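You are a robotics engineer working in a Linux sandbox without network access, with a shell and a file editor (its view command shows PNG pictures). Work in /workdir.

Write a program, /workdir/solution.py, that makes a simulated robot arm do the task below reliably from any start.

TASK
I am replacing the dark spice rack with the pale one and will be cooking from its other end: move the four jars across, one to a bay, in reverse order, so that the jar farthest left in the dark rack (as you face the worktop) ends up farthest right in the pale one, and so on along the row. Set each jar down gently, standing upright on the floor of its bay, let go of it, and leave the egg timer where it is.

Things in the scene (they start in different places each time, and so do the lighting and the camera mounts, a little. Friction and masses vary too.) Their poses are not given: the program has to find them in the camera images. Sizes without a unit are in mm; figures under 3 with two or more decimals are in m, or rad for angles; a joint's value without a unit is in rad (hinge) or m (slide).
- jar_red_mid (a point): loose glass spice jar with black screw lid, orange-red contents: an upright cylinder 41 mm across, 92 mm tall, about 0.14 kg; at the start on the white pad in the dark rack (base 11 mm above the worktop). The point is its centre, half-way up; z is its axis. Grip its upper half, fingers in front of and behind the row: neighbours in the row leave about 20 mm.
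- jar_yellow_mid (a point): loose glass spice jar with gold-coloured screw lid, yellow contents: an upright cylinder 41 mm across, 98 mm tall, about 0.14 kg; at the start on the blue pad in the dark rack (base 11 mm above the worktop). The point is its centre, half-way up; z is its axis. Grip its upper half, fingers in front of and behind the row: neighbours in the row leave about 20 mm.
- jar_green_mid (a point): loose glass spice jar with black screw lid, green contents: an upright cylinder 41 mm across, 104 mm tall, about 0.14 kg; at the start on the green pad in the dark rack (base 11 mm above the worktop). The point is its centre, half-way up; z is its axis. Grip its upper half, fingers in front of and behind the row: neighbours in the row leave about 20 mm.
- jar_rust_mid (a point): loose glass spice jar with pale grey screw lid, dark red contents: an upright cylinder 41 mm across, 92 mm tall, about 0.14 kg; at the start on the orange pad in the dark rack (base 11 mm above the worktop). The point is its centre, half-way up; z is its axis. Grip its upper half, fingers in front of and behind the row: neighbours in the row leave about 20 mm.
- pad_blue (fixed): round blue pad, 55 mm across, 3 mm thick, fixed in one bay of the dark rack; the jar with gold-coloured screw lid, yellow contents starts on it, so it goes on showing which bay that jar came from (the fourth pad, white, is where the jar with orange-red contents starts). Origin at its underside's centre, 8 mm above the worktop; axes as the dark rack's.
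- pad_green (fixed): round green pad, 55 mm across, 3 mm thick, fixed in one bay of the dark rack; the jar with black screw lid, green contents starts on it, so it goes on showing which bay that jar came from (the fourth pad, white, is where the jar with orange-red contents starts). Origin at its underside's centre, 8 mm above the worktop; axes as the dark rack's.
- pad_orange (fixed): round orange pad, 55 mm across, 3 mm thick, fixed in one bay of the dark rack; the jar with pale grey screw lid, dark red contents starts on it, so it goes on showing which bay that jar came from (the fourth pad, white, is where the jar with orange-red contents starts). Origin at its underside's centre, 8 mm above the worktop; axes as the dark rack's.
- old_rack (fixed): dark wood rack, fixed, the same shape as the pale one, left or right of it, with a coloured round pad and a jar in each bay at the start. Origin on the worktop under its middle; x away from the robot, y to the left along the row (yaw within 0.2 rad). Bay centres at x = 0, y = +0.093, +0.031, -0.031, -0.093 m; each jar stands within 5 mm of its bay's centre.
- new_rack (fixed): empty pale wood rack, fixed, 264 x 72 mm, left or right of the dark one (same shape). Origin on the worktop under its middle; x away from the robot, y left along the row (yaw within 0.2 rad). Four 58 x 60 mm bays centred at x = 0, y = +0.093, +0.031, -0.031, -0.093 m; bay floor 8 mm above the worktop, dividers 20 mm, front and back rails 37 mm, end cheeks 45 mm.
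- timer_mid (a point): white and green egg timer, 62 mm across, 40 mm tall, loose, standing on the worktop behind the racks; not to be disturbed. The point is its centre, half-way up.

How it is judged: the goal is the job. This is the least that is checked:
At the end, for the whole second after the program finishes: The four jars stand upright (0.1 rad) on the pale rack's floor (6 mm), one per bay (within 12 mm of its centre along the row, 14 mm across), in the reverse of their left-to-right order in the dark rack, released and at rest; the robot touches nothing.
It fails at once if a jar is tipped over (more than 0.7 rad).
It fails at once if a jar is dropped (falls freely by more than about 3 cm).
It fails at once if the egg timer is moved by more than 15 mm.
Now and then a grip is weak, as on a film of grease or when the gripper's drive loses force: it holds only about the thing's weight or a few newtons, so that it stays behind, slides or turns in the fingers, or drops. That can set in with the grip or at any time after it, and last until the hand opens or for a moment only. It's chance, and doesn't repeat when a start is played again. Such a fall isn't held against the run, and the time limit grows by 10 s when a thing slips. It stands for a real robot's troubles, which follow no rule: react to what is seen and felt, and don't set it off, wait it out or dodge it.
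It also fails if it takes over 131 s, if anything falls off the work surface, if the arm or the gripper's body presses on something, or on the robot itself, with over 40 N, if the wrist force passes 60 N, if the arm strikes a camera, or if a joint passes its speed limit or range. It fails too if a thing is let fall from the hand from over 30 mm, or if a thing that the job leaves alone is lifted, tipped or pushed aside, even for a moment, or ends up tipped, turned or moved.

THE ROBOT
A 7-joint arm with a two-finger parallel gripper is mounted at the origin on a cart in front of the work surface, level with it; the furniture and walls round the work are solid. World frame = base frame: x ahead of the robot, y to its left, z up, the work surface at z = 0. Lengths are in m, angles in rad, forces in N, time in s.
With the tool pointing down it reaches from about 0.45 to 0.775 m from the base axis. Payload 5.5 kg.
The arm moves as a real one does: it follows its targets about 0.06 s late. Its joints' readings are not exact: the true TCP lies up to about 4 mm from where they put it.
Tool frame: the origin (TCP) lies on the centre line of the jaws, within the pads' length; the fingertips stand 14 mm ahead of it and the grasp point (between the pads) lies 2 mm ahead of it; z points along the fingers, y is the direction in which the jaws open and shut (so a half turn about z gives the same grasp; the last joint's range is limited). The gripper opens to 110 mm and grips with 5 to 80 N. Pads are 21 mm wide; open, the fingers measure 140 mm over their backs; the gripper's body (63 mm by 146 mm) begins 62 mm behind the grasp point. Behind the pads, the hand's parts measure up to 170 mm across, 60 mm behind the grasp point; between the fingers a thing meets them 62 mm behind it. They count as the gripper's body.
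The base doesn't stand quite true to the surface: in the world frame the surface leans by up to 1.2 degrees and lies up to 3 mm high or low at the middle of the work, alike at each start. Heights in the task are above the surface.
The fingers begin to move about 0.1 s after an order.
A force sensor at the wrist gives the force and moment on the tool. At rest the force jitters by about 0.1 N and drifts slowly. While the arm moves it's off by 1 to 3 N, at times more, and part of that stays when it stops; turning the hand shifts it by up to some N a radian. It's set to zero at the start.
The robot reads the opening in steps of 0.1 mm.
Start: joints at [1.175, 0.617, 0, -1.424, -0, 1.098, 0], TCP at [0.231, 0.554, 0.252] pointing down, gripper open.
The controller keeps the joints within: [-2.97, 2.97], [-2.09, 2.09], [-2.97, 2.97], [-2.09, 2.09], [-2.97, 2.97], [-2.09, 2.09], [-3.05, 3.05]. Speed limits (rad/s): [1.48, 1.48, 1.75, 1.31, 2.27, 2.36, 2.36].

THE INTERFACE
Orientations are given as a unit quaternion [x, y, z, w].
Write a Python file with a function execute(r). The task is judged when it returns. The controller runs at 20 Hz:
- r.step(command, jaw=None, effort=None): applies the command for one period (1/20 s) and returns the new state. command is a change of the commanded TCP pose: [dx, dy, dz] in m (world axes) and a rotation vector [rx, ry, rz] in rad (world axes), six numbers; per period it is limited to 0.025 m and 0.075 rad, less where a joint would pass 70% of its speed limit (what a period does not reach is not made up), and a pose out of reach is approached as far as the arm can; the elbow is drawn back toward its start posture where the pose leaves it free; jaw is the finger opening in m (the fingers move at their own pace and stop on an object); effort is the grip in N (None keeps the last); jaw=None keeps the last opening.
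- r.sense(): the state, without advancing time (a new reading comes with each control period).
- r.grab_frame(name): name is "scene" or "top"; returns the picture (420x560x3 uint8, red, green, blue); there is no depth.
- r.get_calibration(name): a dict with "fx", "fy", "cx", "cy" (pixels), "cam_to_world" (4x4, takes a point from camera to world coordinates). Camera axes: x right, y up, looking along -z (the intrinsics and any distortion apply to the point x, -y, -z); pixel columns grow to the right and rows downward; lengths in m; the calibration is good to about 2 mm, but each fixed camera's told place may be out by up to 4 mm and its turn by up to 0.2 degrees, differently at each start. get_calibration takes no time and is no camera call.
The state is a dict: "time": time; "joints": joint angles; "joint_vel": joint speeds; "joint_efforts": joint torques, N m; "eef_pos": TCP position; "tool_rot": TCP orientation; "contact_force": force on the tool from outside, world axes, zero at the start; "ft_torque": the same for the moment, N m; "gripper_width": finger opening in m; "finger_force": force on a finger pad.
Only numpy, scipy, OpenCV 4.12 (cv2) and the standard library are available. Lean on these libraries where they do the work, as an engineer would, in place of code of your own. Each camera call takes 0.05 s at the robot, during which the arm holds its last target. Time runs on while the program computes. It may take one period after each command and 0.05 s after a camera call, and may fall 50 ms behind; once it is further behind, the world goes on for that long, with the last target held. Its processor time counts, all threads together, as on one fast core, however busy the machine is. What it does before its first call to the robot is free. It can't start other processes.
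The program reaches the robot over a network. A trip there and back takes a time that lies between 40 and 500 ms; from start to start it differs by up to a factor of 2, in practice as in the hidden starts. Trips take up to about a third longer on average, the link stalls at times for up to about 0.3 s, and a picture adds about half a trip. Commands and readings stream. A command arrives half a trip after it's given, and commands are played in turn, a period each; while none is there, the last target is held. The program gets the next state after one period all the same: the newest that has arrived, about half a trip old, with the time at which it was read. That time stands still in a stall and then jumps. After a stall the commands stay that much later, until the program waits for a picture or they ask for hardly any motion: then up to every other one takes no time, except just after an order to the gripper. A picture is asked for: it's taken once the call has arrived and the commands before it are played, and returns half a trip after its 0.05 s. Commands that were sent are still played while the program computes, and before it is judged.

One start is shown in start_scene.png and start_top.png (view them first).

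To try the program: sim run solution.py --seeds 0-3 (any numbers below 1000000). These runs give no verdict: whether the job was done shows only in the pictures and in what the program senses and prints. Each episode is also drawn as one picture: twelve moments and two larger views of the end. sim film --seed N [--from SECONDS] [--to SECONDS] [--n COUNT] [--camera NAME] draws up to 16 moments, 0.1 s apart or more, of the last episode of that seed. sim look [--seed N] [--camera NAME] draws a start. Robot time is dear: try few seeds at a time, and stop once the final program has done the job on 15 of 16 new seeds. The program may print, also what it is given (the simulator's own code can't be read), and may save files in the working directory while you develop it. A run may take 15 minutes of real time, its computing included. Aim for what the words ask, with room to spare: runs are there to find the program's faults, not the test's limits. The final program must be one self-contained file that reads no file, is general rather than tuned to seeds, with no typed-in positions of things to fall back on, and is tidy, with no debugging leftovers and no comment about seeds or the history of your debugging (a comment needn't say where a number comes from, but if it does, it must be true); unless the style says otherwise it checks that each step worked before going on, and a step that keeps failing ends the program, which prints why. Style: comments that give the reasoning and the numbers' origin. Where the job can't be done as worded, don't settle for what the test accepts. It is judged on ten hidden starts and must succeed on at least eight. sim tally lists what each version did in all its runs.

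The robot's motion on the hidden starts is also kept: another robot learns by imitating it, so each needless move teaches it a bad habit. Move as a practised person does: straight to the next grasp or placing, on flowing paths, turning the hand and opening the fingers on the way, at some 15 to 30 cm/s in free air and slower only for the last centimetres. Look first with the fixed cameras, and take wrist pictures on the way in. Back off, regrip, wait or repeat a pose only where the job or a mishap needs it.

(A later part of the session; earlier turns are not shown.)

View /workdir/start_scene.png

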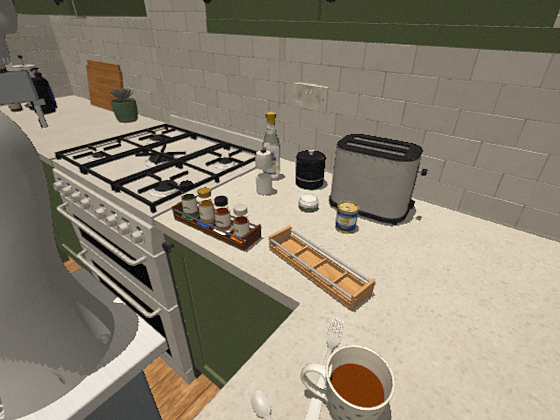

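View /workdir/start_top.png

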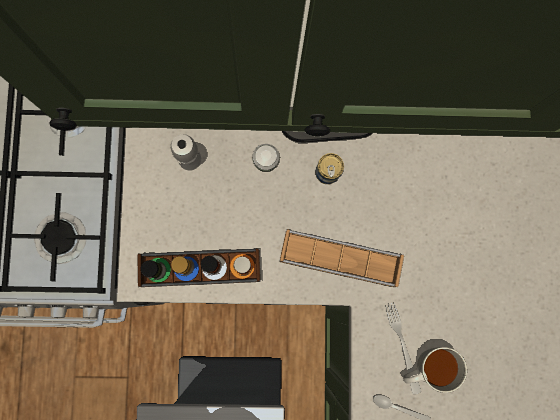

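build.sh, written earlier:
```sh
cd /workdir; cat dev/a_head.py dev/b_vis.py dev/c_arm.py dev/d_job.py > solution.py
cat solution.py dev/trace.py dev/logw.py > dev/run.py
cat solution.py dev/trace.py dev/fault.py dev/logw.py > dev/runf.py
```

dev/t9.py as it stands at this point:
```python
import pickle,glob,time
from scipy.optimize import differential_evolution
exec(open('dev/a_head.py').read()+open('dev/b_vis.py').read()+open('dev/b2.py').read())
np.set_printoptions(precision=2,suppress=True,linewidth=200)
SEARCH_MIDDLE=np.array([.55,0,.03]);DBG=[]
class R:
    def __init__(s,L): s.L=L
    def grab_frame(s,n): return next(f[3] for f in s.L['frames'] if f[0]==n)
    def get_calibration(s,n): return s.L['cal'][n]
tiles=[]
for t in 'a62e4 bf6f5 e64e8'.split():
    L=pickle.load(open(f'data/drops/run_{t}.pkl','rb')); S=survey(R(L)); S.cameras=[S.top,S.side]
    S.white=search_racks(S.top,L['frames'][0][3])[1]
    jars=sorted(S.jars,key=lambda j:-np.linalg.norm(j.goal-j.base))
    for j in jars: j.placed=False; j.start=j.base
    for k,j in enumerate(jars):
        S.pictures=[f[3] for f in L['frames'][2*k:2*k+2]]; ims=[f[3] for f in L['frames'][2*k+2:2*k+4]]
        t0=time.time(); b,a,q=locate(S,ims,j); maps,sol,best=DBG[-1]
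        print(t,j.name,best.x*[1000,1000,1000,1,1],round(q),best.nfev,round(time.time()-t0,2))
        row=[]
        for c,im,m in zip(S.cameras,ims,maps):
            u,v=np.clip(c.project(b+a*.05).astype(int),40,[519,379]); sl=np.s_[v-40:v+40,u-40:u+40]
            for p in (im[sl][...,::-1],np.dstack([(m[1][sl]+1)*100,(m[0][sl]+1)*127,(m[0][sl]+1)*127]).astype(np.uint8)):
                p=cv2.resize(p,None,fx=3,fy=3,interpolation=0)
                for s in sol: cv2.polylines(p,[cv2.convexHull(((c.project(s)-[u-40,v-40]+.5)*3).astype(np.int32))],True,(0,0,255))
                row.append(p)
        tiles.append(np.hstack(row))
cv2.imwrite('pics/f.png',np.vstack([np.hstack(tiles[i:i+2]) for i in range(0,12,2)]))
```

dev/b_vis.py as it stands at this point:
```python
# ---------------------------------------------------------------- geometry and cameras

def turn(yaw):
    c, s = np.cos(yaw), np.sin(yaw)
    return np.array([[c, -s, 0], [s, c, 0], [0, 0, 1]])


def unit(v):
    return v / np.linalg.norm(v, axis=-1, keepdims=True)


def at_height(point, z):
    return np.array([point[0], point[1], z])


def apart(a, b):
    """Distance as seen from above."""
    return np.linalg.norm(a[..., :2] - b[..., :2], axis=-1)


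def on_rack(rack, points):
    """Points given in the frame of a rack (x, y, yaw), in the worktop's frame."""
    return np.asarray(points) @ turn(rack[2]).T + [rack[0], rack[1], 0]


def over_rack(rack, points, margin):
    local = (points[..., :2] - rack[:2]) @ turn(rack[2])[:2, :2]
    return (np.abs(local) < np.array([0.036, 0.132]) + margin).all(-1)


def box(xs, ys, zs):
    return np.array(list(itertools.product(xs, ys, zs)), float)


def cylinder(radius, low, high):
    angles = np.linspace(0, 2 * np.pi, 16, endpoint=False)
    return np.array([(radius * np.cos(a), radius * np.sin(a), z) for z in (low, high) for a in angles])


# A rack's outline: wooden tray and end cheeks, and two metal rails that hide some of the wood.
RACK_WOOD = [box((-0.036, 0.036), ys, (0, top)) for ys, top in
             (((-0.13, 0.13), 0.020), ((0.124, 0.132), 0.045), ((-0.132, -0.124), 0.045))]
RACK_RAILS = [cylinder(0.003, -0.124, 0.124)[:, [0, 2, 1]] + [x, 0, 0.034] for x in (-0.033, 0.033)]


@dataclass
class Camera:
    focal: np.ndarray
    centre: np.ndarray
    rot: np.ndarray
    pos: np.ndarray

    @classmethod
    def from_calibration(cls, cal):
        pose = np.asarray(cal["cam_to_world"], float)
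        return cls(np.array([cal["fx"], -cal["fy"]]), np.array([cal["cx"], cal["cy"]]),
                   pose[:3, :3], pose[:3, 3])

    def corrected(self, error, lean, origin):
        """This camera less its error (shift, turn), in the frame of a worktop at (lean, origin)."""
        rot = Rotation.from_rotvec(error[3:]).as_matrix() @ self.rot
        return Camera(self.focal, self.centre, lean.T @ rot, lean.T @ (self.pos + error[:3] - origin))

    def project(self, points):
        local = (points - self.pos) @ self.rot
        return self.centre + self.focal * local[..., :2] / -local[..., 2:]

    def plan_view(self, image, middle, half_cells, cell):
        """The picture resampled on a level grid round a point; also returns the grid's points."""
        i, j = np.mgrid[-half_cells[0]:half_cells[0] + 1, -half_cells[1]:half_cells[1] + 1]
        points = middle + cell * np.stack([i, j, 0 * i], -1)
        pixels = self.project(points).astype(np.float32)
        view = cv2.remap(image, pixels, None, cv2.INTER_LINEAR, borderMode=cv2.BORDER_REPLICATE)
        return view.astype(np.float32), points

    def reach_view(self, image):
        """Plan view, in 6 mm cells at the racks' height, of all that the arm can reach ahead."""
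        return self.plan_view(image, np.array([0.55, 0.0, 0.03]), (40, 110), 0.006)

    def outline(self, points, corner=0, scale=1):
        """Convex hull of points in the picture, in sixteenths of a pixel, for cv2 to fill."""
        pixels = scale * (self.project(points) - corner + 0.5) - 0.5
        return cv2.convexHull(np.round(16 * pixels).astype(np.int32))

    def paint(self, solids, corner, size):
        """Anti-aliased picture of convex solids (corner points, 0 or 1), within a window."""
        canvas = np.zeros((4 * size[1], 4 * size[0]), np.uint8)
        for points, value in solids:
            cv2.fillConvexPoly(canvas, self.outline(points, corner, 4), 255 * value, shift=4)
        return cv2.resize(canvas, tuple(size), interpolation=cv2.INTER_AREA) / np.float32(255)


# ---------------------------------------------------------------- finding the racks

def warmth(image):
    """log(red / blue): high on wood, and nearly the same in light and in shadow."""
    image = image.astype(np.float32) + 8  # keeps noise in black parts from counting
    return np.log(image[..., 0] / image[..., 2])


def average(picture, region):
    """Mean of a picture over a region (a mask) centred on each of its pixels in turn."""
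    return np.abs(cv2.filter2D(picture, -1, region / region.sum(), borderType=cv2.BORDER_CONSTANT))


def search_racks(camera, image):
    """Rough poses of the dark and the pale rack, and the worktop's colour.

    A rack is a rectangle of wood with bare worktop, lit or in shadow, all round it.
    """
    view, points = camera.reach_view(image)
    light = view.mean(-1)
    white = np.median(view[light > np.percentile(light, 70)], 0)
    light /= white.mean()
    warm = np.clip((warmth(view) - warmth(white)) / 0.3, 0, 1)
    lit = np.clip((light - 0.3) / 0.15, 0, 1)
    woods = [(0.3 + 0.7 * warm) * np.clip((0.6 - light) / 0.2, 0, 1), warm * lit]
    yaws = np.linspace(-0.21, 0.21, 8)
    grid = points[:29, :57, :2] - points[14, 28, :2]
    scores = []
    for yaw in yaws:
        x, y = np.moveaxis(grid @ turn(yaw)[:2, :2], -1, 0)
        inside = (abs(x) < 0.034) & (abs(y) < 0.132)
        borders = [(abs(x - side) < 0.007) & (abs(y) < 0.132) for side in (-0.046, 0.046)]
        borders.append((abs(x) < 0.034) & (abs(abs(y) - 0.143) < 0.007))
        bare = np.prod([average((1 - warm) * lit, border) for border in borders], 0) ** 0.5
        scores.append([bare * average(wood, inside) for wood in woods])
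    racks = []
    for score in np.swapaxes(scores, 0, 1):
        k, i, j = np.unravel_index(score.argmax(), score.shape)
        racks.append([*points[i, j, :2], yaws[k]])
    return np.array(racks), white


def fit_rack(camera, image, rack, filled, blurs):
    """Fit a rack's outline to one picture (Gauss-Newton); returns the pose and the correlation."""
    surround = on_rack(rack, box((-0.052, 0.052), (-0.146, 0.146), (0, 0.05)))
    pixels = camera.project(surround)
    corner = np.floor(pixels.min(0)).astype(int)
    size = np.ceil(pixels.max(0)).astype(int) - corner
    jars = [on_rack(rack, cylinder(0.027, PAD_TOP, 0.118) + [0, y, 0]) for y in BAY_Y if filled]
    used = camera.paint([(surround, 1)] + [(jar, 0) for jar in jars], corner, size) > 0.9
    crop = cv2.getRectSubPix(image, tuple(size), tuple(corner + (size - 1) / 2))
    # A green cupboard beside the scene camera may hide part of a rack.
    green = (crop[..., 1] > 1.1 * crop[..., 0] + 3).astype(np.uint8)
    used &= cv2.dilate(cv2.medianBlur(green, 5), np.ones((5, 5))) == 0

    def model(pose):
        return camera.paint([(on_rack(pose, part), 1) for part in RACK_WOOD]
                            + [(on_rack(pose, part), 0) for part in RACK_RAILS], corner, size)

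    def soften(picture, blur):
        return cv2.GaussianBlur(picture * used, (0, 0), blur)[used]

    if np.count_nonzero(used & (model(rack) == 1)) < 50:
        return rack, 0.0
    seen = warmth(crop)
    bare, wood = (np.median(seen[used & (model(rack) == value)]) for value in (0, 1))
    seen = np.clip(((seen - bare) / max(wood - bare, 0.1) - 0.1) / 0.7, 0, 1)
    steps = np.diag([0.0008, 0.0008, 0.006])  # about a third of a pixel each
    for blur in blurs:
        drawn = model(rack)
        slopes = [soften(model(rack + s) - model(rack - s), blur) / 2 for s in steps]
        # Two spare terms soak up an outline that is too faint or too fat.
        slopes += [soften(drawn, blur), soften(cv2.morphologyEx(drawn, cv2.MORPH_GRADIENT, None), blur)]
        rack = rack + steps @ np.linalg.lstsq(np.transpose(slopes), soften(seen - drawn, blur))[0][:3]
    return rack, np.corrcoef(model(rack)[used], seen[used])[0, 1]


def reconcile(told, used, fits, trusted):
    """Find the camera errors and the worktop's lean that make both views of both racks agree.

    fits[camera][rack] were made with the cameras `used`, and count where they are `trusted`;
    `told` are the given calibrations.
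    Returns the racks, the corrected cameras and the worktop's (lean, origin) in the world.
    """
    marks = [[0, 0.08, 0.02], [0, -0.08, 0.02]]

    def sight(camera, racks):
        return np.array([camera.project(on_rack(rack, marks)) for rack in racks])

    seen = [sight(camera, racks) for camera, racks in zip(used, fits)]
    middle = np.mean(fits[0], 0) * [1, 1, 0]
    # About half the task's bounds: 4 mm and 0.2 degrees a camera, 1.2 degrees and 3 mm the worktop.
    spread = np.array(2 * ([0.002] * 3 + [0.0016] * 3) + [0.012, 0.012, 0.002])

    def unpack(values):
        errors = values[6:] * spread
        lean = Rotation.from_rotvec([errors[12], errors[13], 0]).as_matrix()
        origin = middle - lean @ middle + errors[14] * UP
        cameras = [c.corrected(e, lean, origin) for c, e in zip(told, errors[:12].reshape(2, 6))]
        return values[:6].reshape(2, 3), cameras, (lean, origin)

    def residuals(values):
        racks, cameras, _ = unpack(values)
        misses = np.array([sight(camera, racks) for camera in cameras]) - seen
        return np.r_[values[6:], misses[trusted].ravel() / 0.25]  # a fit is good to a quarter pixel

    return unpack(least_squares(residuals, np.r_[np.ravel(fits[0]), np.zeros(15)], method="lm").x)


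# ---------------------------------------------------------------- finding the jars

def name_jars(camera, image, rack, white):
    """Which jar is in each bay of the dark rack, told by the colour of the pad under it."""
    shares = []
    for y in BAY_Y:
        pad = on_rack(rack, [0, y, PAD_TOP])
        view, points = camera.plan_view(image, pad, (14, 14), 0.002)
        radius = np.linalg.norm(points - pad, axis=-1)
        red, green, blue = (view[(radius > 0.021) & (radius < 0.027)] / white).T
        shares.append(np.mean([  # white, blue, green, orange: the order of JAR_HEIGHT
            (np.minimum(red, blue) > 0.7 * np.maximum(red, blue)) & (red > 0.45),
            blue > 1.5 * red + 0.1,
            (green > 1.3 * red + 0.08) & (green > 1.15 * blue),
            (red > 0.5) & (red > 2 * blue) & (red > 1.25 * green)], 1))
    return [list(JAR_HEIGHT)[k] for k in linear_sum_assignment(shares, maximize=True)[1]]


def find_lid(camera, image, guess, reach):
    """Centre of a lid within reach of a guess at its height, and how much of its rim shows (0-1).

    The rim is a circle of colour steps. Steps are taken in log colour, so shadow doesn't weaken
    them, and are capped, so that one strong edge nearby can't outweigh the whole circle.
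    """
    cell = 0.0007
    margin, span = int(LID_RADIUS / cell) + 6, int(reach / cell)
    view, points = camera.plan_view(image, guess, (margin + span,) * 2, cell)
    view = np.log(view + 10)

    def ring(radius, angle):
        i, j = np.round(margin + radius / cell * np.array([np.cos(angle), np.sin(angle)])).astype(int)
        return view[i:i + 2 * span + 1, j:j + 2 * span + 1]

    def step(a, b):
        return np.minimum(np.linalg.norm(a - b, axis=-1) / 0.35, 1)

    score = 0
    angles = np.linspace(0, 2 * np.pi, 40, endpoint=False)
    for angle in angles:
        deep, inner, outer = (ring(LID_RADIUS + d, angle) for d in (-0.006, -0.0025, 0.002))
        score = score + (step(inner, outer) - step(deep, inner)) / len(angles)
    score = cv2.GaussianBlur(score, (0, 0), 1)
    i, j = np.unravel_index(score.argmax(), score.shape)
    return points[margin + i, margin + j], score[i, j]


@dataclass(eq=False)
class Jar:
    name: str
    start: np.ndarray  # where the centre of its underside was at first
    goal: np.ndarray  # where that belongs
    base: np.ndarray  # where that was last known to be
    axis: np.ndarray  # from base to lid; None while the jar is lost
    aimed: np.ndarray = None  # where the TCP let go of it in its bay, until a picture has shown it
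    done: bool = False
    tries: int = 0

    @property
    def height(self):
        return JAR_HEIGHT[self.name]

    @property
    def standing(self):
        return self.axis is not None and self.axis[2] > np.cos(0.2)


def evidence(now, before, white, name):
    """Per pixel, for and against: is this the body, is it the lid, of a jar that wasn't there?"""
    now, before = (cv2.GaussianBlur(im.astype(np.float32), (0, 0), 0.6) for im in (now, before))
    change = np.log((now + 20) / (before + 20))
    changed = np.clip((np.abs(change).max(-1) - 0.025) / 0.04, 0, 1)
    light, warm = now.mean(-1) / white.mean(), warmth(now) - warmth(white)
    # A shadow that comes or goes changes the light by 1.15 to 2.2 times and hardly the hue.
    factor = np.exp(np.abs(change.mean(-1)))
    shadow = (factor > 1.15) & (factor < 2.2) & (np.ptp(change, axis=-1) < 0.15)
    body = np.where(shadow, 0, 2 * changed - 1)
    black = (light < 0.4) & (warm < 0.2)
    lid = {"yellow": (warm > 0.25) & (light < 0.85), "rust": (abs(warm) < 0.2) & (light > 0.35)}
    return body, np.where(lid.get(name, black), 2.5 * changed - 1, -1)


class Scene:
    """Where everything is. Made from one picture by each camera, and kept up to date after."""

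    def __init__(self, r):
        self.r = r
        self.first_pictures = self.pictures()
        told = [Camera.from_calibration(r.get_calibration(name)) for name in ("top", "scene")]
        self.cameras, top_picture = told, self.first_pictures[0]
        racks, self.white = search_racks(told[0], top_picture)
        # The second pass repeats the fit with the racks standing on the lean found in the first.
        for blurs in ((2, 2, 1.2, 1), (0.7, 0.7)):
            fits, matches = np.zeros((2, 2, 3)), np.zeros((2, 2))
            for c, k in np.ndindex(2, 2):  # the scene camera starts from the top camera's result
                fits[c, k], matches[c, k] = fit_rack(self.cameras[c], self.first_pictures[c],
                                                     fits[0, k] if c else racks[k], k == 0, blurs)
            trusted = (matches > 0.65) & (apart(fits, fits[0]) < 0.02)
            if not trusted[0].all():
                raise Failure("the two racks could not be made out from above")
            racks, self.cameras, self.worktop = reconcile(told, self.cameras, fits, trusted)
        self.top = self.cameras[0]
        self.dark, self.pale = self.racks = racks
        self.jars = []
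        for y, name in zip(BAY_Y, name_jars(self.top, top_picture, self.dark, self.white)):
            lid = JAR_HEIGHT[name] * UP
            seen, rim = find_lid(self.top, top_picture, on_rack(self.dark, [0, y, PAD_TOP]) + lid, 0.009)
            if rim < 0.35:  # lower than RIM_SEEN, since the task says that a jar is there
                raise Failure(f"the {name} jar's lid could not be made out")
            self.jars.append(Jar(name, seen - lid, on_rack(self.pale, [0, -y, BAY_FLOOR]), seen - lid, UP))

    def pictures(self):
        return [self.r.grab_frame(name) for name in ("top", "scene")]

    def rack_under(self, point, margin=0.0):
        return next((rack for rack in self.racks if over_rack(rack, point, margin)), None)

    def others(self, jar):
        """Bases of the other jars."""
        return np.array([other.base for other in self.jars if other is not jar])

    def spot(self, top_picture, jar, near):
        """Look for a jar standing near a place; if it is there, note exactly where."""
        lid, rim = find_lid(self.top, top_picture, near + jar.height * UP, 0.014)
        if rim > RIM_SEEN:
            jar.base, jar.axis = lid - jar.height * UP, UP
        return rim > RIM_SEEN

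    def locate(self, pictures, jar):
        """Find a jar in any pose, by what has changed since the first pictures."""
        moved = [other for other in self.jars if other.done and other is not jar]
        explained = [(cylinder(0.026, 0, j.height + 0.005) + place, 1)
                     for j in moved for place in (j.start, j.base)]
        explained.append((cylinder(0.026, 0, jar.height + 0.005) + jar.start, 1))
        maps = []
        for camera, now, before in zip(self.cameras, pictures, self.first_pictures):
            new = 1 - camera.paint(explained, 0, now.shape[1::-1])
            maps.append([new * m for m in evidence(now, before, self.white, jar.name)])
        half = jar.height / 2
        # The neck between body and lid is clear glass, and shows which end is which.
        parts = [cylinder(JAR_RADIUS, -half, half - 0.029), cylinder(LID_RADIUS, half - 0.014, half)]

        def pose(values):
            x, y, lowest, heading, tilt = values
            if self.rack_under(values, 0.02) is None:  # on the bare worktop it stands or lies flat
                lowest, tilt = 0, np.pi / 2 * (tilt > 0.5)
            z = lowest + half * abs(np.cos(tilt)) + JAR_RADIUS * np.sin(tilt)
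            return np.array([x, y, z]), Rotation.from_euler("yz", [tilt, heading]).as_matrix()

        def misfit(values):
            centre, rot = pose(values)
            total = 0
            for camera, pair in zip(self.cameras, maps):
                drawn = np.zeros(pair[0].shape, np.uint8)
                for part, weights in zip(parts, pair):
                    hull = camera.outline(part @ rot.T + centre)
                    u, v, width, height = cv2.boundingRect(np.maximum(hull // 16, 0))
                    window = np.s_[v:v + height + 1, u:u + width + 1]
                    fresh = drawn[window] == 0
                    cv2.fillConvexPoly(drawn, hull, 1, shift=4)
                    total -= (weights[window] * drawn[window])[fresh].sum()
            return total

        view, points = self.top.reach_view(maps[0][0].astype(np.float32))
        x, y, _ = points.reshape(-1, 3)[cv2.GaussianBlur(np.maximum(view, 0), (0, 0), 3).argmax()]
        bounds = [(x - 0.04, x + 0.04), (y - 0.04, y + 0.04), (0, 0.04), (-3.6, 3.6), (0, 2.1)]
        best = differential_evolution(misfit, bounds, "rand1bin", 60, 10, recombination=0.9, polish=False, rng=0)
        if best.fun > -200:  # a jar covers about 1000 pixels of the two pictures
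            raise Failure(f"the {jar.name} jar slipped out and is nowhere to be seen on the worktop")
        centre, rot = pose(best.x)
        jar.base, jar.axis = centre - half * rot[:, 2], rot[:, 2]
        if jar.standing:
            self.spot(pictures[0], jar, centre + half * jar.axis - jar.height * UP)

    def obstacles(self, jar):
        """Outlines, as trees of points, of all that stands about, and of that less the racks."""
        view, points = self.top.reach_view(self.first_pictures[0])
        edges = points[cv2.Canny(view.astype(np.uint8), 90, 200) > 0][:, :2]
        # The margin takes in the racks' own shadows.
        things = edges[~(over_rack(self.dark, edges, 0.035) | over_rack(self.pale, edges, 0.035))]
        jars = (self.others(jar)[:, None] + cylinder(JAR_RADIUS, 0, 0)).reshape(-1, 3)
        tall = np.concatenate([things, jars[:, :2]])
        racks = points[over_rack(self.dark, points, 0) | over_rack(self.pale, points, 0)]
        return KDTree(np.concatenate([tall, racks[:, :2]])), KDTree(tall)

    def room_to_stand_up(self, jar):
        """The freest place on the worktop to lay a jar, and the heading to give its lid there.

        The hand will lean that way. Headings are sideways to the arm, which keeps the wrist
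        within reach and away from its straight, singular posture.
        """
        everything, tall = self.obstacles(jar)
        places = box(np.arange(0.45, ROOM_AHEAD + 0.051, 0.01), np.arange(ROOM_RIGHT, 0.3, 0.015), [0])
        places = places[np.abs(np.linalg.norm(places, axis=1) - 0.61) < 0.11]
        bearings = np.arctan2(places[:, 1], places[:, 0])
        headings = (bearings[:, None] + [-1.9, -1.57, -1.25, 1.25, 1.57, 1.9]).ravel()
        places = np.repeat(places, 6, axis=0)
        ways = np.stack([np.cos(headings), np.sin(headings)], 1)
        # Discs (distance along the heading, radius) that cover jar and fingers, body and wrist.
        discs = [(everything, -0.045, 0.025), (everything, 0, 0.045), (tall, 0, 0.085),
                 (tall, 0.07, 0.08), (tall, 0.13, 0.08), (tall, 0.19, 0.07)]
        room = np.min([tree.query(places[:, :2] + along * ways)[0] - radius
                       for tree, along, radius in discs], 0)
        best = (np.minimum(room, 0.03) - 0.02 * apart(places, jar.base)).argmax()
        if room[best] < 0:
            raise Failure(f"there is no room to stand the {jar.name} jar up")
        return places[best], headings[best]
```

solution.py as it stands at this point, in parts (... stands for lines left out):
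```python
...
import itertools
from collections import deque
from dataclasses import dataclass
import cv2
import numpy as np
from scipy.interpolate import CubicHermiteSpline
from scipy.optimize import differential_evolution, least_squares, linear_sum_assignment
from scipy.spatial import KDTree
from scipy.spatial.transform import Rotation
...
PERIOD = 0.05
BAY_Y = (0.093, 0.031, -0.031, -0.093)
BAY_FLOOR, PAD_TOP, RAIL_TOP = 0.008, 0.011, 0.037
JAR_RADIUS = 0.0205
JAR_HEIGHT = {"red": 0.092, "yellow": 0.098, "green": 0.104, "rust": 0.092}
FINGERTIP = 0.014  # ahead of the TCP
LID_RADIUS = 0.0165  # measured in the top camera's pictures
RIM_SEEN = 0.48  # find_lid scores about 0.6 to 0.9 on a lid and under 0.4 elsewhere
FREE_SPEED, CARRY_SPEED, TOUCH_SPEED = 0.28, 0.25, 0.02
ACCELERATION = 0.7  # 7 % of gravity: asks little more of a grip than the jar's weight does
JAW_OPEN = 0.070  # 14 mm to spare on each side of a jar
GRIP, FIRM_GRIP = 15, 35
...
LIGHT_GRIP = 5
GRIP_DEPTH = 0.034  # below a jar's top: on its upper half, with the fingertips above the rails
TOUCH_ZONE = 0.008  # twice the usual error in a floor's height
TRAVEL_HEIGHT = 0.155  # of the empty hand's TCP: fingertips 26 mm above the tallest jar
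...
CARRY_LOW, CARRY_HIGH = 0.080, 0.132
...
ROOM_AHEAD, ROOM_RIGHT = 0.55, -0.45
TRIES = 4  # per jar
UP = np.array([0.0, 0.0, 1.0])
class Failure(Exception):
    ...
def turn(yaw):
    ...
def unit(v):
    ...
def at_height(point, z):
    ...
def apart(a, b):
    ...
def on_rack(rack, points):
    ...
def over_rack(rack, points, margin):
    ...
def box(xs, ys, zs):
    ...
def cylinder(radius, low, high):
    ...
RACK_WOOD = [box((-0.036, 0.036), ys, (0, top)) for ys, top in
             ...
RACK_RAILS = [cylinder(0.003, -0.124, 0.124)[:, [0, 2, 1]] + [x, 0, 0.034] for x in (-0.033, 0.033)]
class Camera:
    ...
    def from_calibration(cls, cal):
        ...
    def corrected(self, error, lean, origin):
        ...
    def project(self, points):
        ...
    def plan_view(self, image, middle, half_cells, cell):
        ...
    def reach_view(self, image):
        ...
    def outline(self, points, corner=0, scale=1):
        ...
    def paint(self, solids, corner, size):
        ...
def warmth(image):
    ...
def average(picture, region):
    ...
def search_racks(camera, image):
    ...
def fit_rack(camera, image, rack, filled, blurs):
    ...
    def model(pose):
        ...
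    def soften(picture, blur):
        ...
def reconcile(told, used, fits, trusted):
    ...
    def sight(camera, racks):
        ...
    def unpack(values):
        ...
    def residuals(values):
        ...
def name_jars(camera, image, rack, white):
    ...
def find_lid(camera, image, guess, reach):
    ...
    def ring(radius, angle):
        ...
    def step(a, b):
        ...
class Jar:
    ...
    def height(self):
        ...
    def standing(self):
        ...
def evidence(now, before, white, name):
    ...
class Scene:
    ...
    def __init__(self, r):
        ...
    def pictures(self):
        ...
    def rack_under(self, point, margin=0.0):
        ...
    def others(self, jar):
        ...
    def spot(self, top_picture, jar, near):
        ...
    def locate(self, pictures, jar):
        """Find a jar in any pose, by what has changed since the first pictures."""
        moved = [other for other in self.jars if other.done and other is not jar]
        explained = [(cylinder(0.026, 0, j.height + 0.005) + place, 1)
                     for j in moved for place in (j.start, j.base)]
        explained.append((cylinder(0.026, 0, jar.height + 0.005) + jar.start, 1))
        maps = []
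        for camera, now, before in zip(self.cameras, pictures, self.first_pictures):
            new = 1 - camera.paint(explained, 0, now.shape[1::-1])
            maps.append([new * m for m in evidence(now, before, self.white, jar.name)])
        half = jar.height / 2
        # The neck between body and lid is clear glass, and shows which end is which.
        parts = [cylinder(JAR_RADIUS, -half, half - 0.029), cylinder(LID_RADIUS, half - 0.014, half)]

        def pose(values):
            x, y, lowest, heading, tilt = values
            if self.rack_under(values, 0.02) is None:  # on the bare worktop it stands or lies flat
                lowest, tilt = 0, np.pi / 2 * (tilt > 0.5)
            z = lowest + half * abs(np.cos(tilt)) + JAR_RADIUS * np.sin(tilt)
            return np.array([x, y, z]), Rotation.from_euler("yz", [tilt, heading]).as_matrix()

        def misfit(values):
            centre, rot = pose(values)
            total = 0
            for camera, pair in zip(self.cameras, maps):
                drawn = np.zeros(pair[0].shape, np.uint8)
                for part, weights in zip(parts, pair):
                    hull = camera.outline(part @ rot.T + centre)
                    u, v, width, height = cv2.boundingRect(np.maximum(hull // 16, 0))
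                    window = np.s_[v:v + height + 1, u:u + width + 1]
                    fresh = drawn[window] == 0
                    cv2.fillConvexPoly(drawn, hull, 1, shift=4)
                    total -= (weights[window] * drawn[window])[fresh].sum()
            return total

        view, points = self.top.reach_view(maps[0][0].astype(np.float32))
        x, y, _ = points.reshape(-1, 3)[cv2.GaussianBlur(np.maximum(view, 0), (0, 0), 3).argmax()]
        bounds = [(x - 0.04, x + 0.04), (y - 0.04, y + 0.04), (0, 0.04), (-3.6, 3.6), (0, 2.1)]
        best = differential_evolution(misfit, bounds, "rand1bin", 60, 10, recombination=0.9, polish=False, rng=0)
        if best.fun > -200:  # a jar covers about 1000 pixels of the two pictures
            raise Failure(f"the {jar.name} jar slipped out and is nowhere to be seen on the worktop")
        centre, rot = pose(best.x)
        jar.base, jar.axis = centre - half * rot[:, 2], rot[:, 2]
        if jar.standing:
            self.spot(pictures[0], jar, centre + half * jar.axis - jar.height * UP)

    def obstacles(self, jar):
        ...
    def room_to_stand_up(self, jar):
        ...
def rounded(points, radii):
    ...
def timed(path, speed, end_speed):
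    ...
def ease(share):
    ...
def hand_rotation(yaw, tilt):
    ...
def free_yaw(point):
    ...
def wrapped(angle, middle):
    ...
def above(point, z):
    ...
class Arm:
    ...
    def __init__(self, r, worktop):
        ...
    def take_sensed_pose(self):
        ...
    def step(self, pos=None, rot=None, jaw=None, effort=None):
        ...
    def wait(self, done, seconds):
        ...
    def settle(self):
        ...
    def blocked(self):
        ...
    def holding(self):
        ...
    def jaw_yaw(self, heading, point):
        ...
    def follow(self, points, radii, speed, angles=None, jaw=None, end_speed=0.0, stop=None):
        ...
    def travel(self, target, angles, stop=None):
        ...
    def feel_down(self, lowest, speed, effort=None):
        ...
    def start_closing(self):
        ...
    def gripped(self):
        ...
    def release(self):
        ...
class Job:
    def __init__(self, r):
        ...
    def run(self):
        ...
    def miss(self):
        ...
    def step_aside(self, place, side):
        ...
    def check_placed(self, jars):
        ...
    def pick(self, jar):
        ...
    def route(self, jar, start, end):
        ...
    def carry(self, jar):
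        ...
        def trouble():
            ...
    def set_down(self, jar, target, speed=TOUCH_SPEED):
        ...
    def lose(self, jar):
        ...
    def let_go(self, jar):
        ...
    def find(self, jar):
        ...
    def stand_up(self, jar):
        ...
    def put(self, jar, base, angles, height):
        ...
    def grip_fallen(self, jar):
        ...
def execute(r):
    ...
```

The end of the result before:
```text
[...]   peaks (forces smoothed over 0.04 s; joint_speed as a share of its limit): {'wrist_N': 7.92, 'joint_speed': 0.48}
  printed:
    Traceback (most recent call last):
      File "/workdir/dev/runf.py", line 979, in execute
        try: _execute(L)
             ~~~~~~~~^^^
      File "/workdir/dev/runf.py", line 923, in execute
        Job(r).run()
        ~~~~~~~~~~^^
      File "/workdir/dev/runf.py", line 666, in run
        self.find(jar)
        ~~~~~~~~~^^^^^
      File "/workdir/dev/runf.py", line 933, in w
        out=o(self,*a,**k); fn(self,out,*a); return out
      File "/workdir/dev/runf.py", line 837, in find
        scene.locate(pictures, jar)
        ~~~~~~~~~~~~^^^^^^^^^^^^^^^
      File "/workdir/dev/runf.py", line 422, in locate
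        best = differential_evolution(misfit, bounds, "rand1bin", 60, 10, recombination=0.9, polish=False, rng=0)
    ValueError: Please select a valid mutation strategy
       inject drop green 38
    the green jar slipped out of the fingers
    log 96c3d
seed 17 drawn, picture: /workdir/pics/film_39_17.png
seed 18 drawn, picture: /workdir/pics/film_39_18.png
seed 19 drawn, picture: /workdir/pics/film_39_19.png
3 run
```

```bash
cd /workdir; cp data/run_{d6925,9fabb,96c3d}.pkl data/drops/; python3 - <<'E'
s=open('dev/b_vis.py').read()
s=s.replace('''differential_evolution(misfit, bounds, "rand1bin", 60, 10, recombination=0.9, polish=False, rng=0)''','''differential_evolution(misfit, bounds, strategy="rand1bin", maxiter=70, popsize=10,
                                      mutation=(0.4, 0.8), recombination=0.9, polish=False, rng=0)''')
open('dev/b_vis.py','w').write(s)
E
sh dev/build.sh
cat > dev/t9.py <<'E'
import pickle,glob,time,sys
src=open('solution.py').read().replace("        if best.fun > -","        DBG.append((maps,[p@pose(best.x)[1].T+pose(best.x)[0] for p in parts],best))\n        if best.fun > -")
exec(src)
np.set_printoptions(precision=2,suppress=True,linewidth=200)
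DBG=[]
class R:
    def __init__(s,L): s.L=L
    def grab_frame(s,n): return next(f[3] for f in s.L['frames'] if f[0]==n)
    def get_calibration(s,n): return s.L['cal'][n]
tiles=[]
def show(t,S,ims,j):
    t0=time.time()
    try: S.locate(ims,j)
    except Failure as e: print(e)
    maps,sol,best=DBG[-1]
    print(t,j.name,best.x*[1000,1000,1000,1,1],round(best.fun),best.nfev,round(time.time()-t0,2)); row=[]
    for c,im,m in zip(S.cameras,ims,maps):
        u,v=np.clip(c.project(np.mean(sol[0],0)).astype(int),40,[519,379]); sl=np.s_[v-40:v+40,u-40:u+40]
        for p in (im[sl][...,::-1],np.dstack([(m[1][sl]+1)*100,(m[0][sl]+1)*127,(m[0][sl]+1)*127]).astype(np.uint8)):
            p=cv2.resize(p,None,fx=3,fy=3,interpolation=0)
            for s in sol: cv2.polylines(p,[cv2.convexHull(((c.project(s)-[u-40,v-40]+.5)*3).astype(np.int32))],True,(0,0,255))
            row.append(p)
    tiles.append(np.hstack(row))
for t,ks in (('a62e4',(0,1,2)),('bf6f5',(0,2,3)),('e64e8',(0,2,3))):
    L=pickle.load(open(f'data/drops/run_{t}.pkl','rb')); S=Scene(R(L))
    jars=sorted(S.jars,key=lambda j:-apart(j.goal,j.start))
    for k in ks:
        S.first_pictures=[f[3] for f in L['frames'][2*k:2*k+2]]; ims=[f[3].copy() for f in L['frames'][2*k+2:2*k+4]]
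        ims[0][:,:135]=S.first_pictures[0][:,:135]; ims[0][300:]=S.first_pictures[0][300:]
        show(t,S,ims,jars[k])
for t in 'd6925 9fabb 96c3d'.split():
    L=pickle.load(open(f'data/drops/run_{t}.pkl','rb')); S=Scene(R(L))
    show(t,S,[f[3] for f in L['frames'][-2:]],max(S.jars,key=lambda j:apart(j.goal,j.start)))
cv2.imwrite('pics/f.png',np.vstack([np.hstack(tiles[i:i+2]) for i in range(0,12,2)]))
E
python3 dev/t9.py
```

View /workdir/pics/f.png

```text
a62e4 rust [ 631.12 -251.91   19.31   -1.15    1.88] -818 1450 0.79
a62e4 yellow [ 449.03 -230.2     3.29   -1.46    1.31] -986 2450 1.2
a62e4 red [601.46 -18.2   17.78   0.32   1.26] -568 2100 1.06
bf6f5 rust [ 538.48 -113.36    0.83   -0.5     0.74] -759 1300 0.76
bf6f5 green [549.57 -99.48  35.14  -0.15   0.54] -717 1400 0.73
bf6f5 yellow [ 456.97 -217.81    5.12   -1.77    1.76] -1261 2350 1.11
e64e8 rust [ 654.94 -387.25   20.6    -0.61    0.92] -749 1350 0.79
e64e8 yellow [ 586.9  -192.47   21.11    0.75    0.96] -512 2550 1.31
e64e8 red [444.99  22.29   0.77   1.46   1.86] -1027 1900 0.93
d6925 red [ 460.79 -332.3     3.42   -1.49    1.35] -1308 2300 1.16
9fabb green [471.21 109.83   2.07   1.59   1.34] -1038 2300 1.11
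96c3d green [630.44  68.     6.68   1.66   1.42] -509 1600 0.79
```

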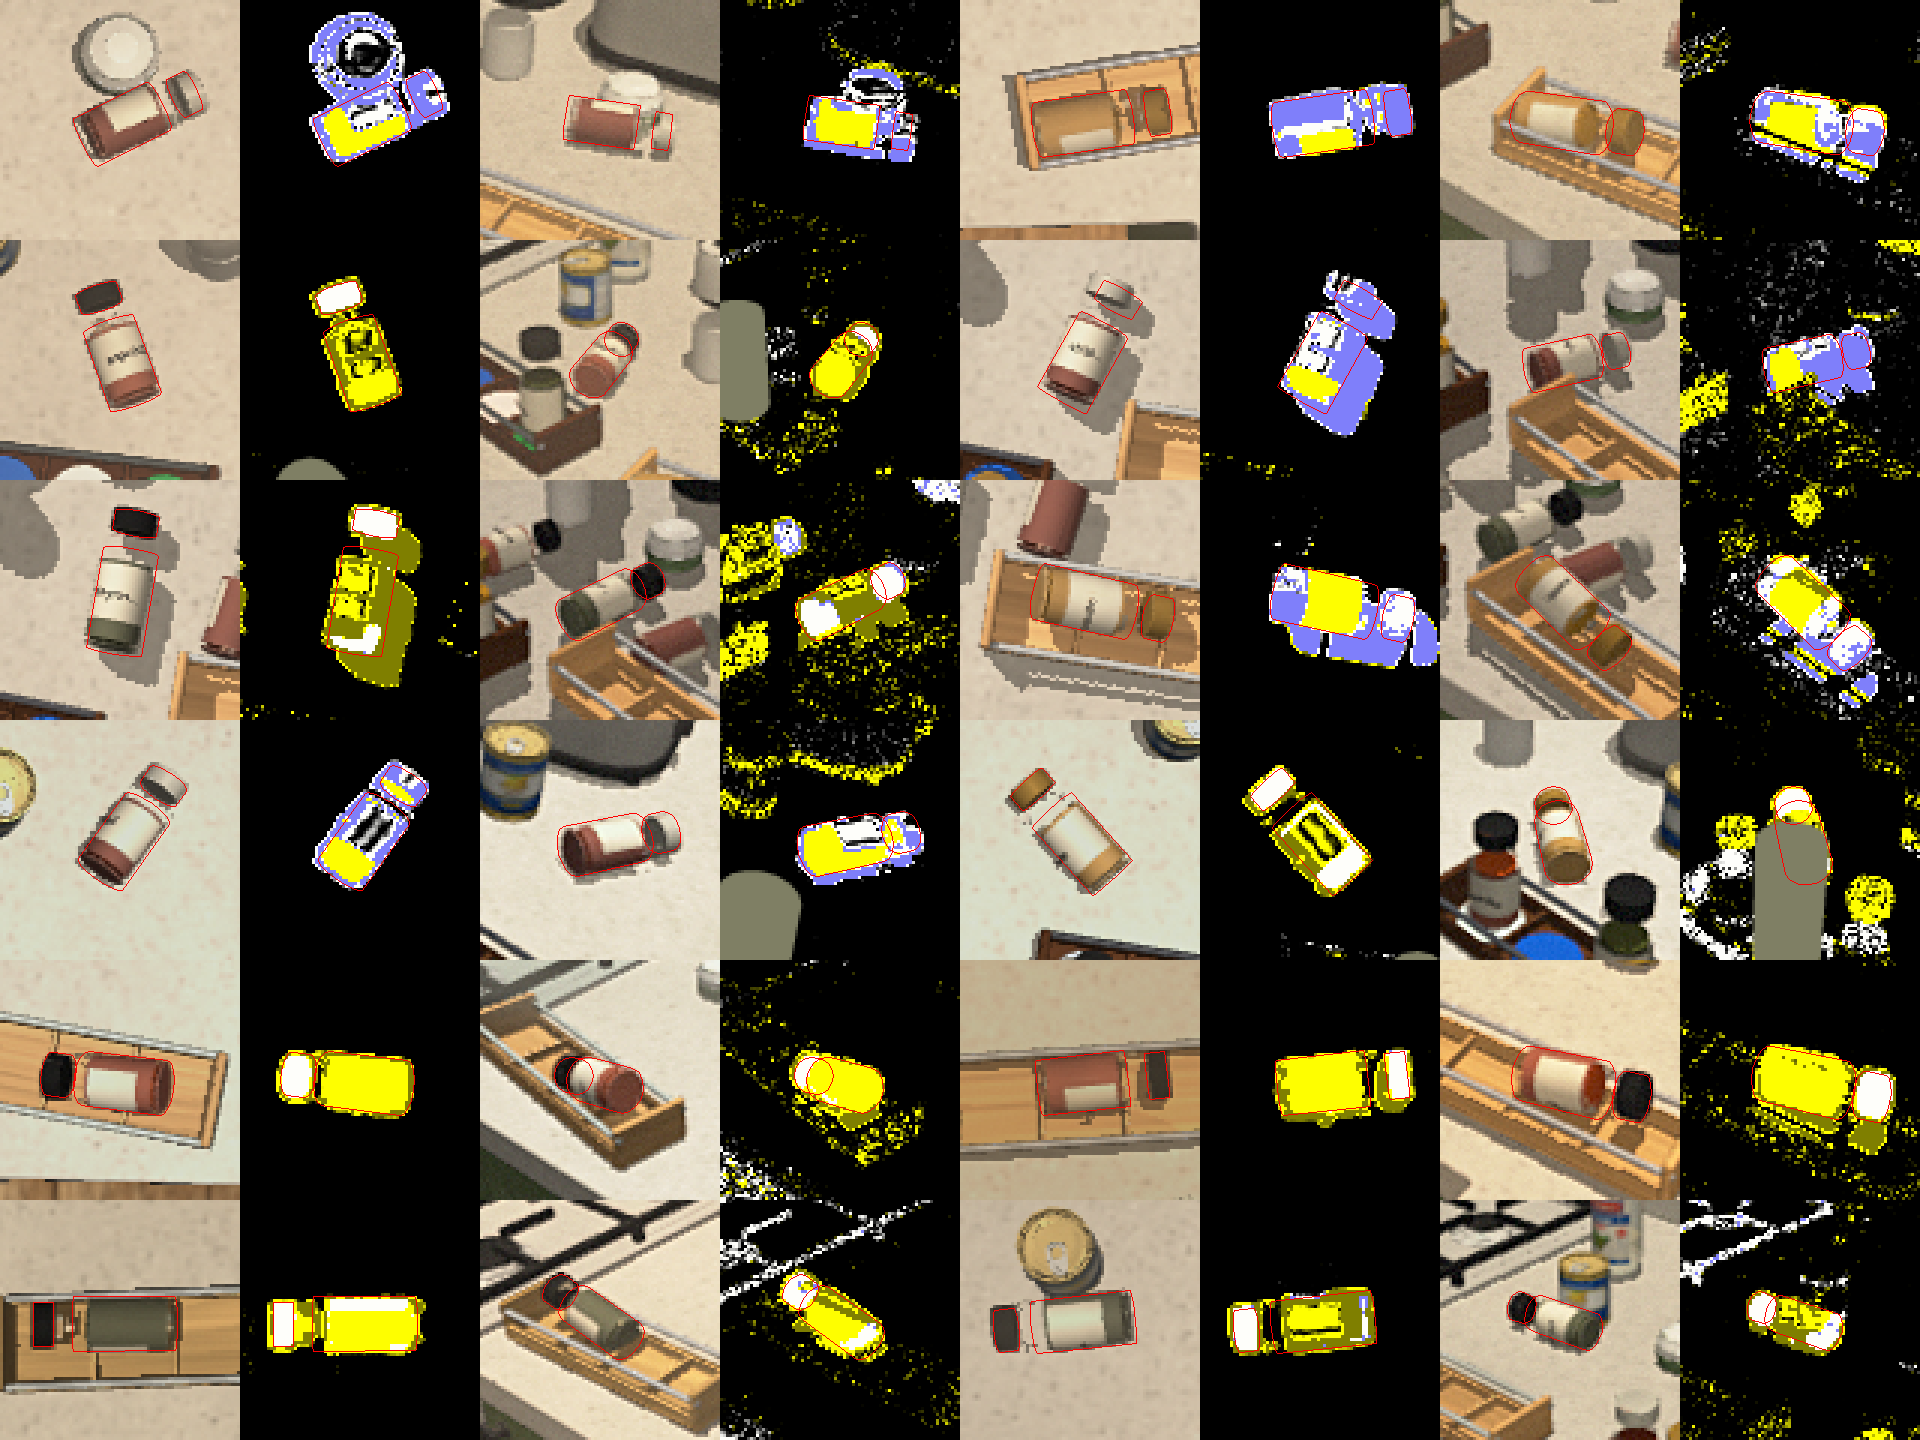

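```bash
cd /workdir; sed -i 's/(0, 0.04), (-3.6, 3.6)/(BAY_FLOOR, 0.04), (-3.6, 3.6)/' dev/b_vis.py; sh dev/build.sh; echo '{0:("drop",None),3:("drop",None)}' > dev/plan.txt; sim run dev/runf.py --seeds 17-19
```

```text
seed 17: ran (30.45 s, 1.64 s of it while the program computed)
  peaks (forces smoothed over 0.04 s; joint_speed as a share of its limit): {'wrist_N': 9.57, 'joint_speed': 0.65}
  printed:
       inject drop red 53
    weak grip on the red jar: putting it back to take it afresh
       7.4s set red True dz -3.0 maxF 9.9
       12.8s set red True dz -6.0 maxF 9.9
       16.2s seen [('red', array([ 0.7, -0.7]))]
    weak grip on the yellow jar: putting it back to take it afresh
       17.6s set yellow True dz 5.0 maxF 9.8
       inject drop yellow 43
    the yellow jar slipped out of the fingers
       27.7s found yellow [ 475.6 -428.2   78.5] [-32.   80.2 -50.4] False
       29.1s found red [ 449.7 -360.5   25.5] [ 25.9 -70.3  66.3] False
    standing the red jar up
       29.1s spot [ 570. -165.    0.] -2.18
    stopped: the red jar lies where the hand has no room to take it
    log d6925
seed 18: ran (14.82 s, 0.87 s of it while the program computed)
  peaks (forces smoothed over 0.04 s; joint_speed as a share of its limit): {'wrist_N': 7.39, 'joint_speed': 0.66}
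  printed:
       inject drop green 18
    the green jar slipped out of the fingers
       13.5s found green [ 471.3 -263.8   32.7] [75.3 59.7 27.7] False
    standing the green jar up
       13.5s spot [ 590. -390.    0.] -2.48
    stopped: the green jar lies where the hand has no room to take it
    log 9fabb
seed 19: ran (15.12 s, 0.87 s of it while the program computed)
  peaks (forces smoothed over 0.04 s; joint_speed as a share of its limit): {'wrist_N': 7.75, 'joint_speed': 0.55}
  printed:
       inject drop green 29
    the green jar slipped out of the fingers
       13.8s found green [ 634.2 -139.7   20.5] [-9.5 99.5  0. ] False
    standing the green jar up
       13.8s spot [ 580. -360.    0.] -2.46
    stopped: the green jar lies where the hand has no room to take it
    log 96c3d
seed 17 drawn, picture: /workdir/pics/film_42_17.png
seed 18 drawn, picture: /workdir/pics/film_42_18.png
seed 19 drawn, picture: /workdir/pics/film_42_19.png
3 run
```

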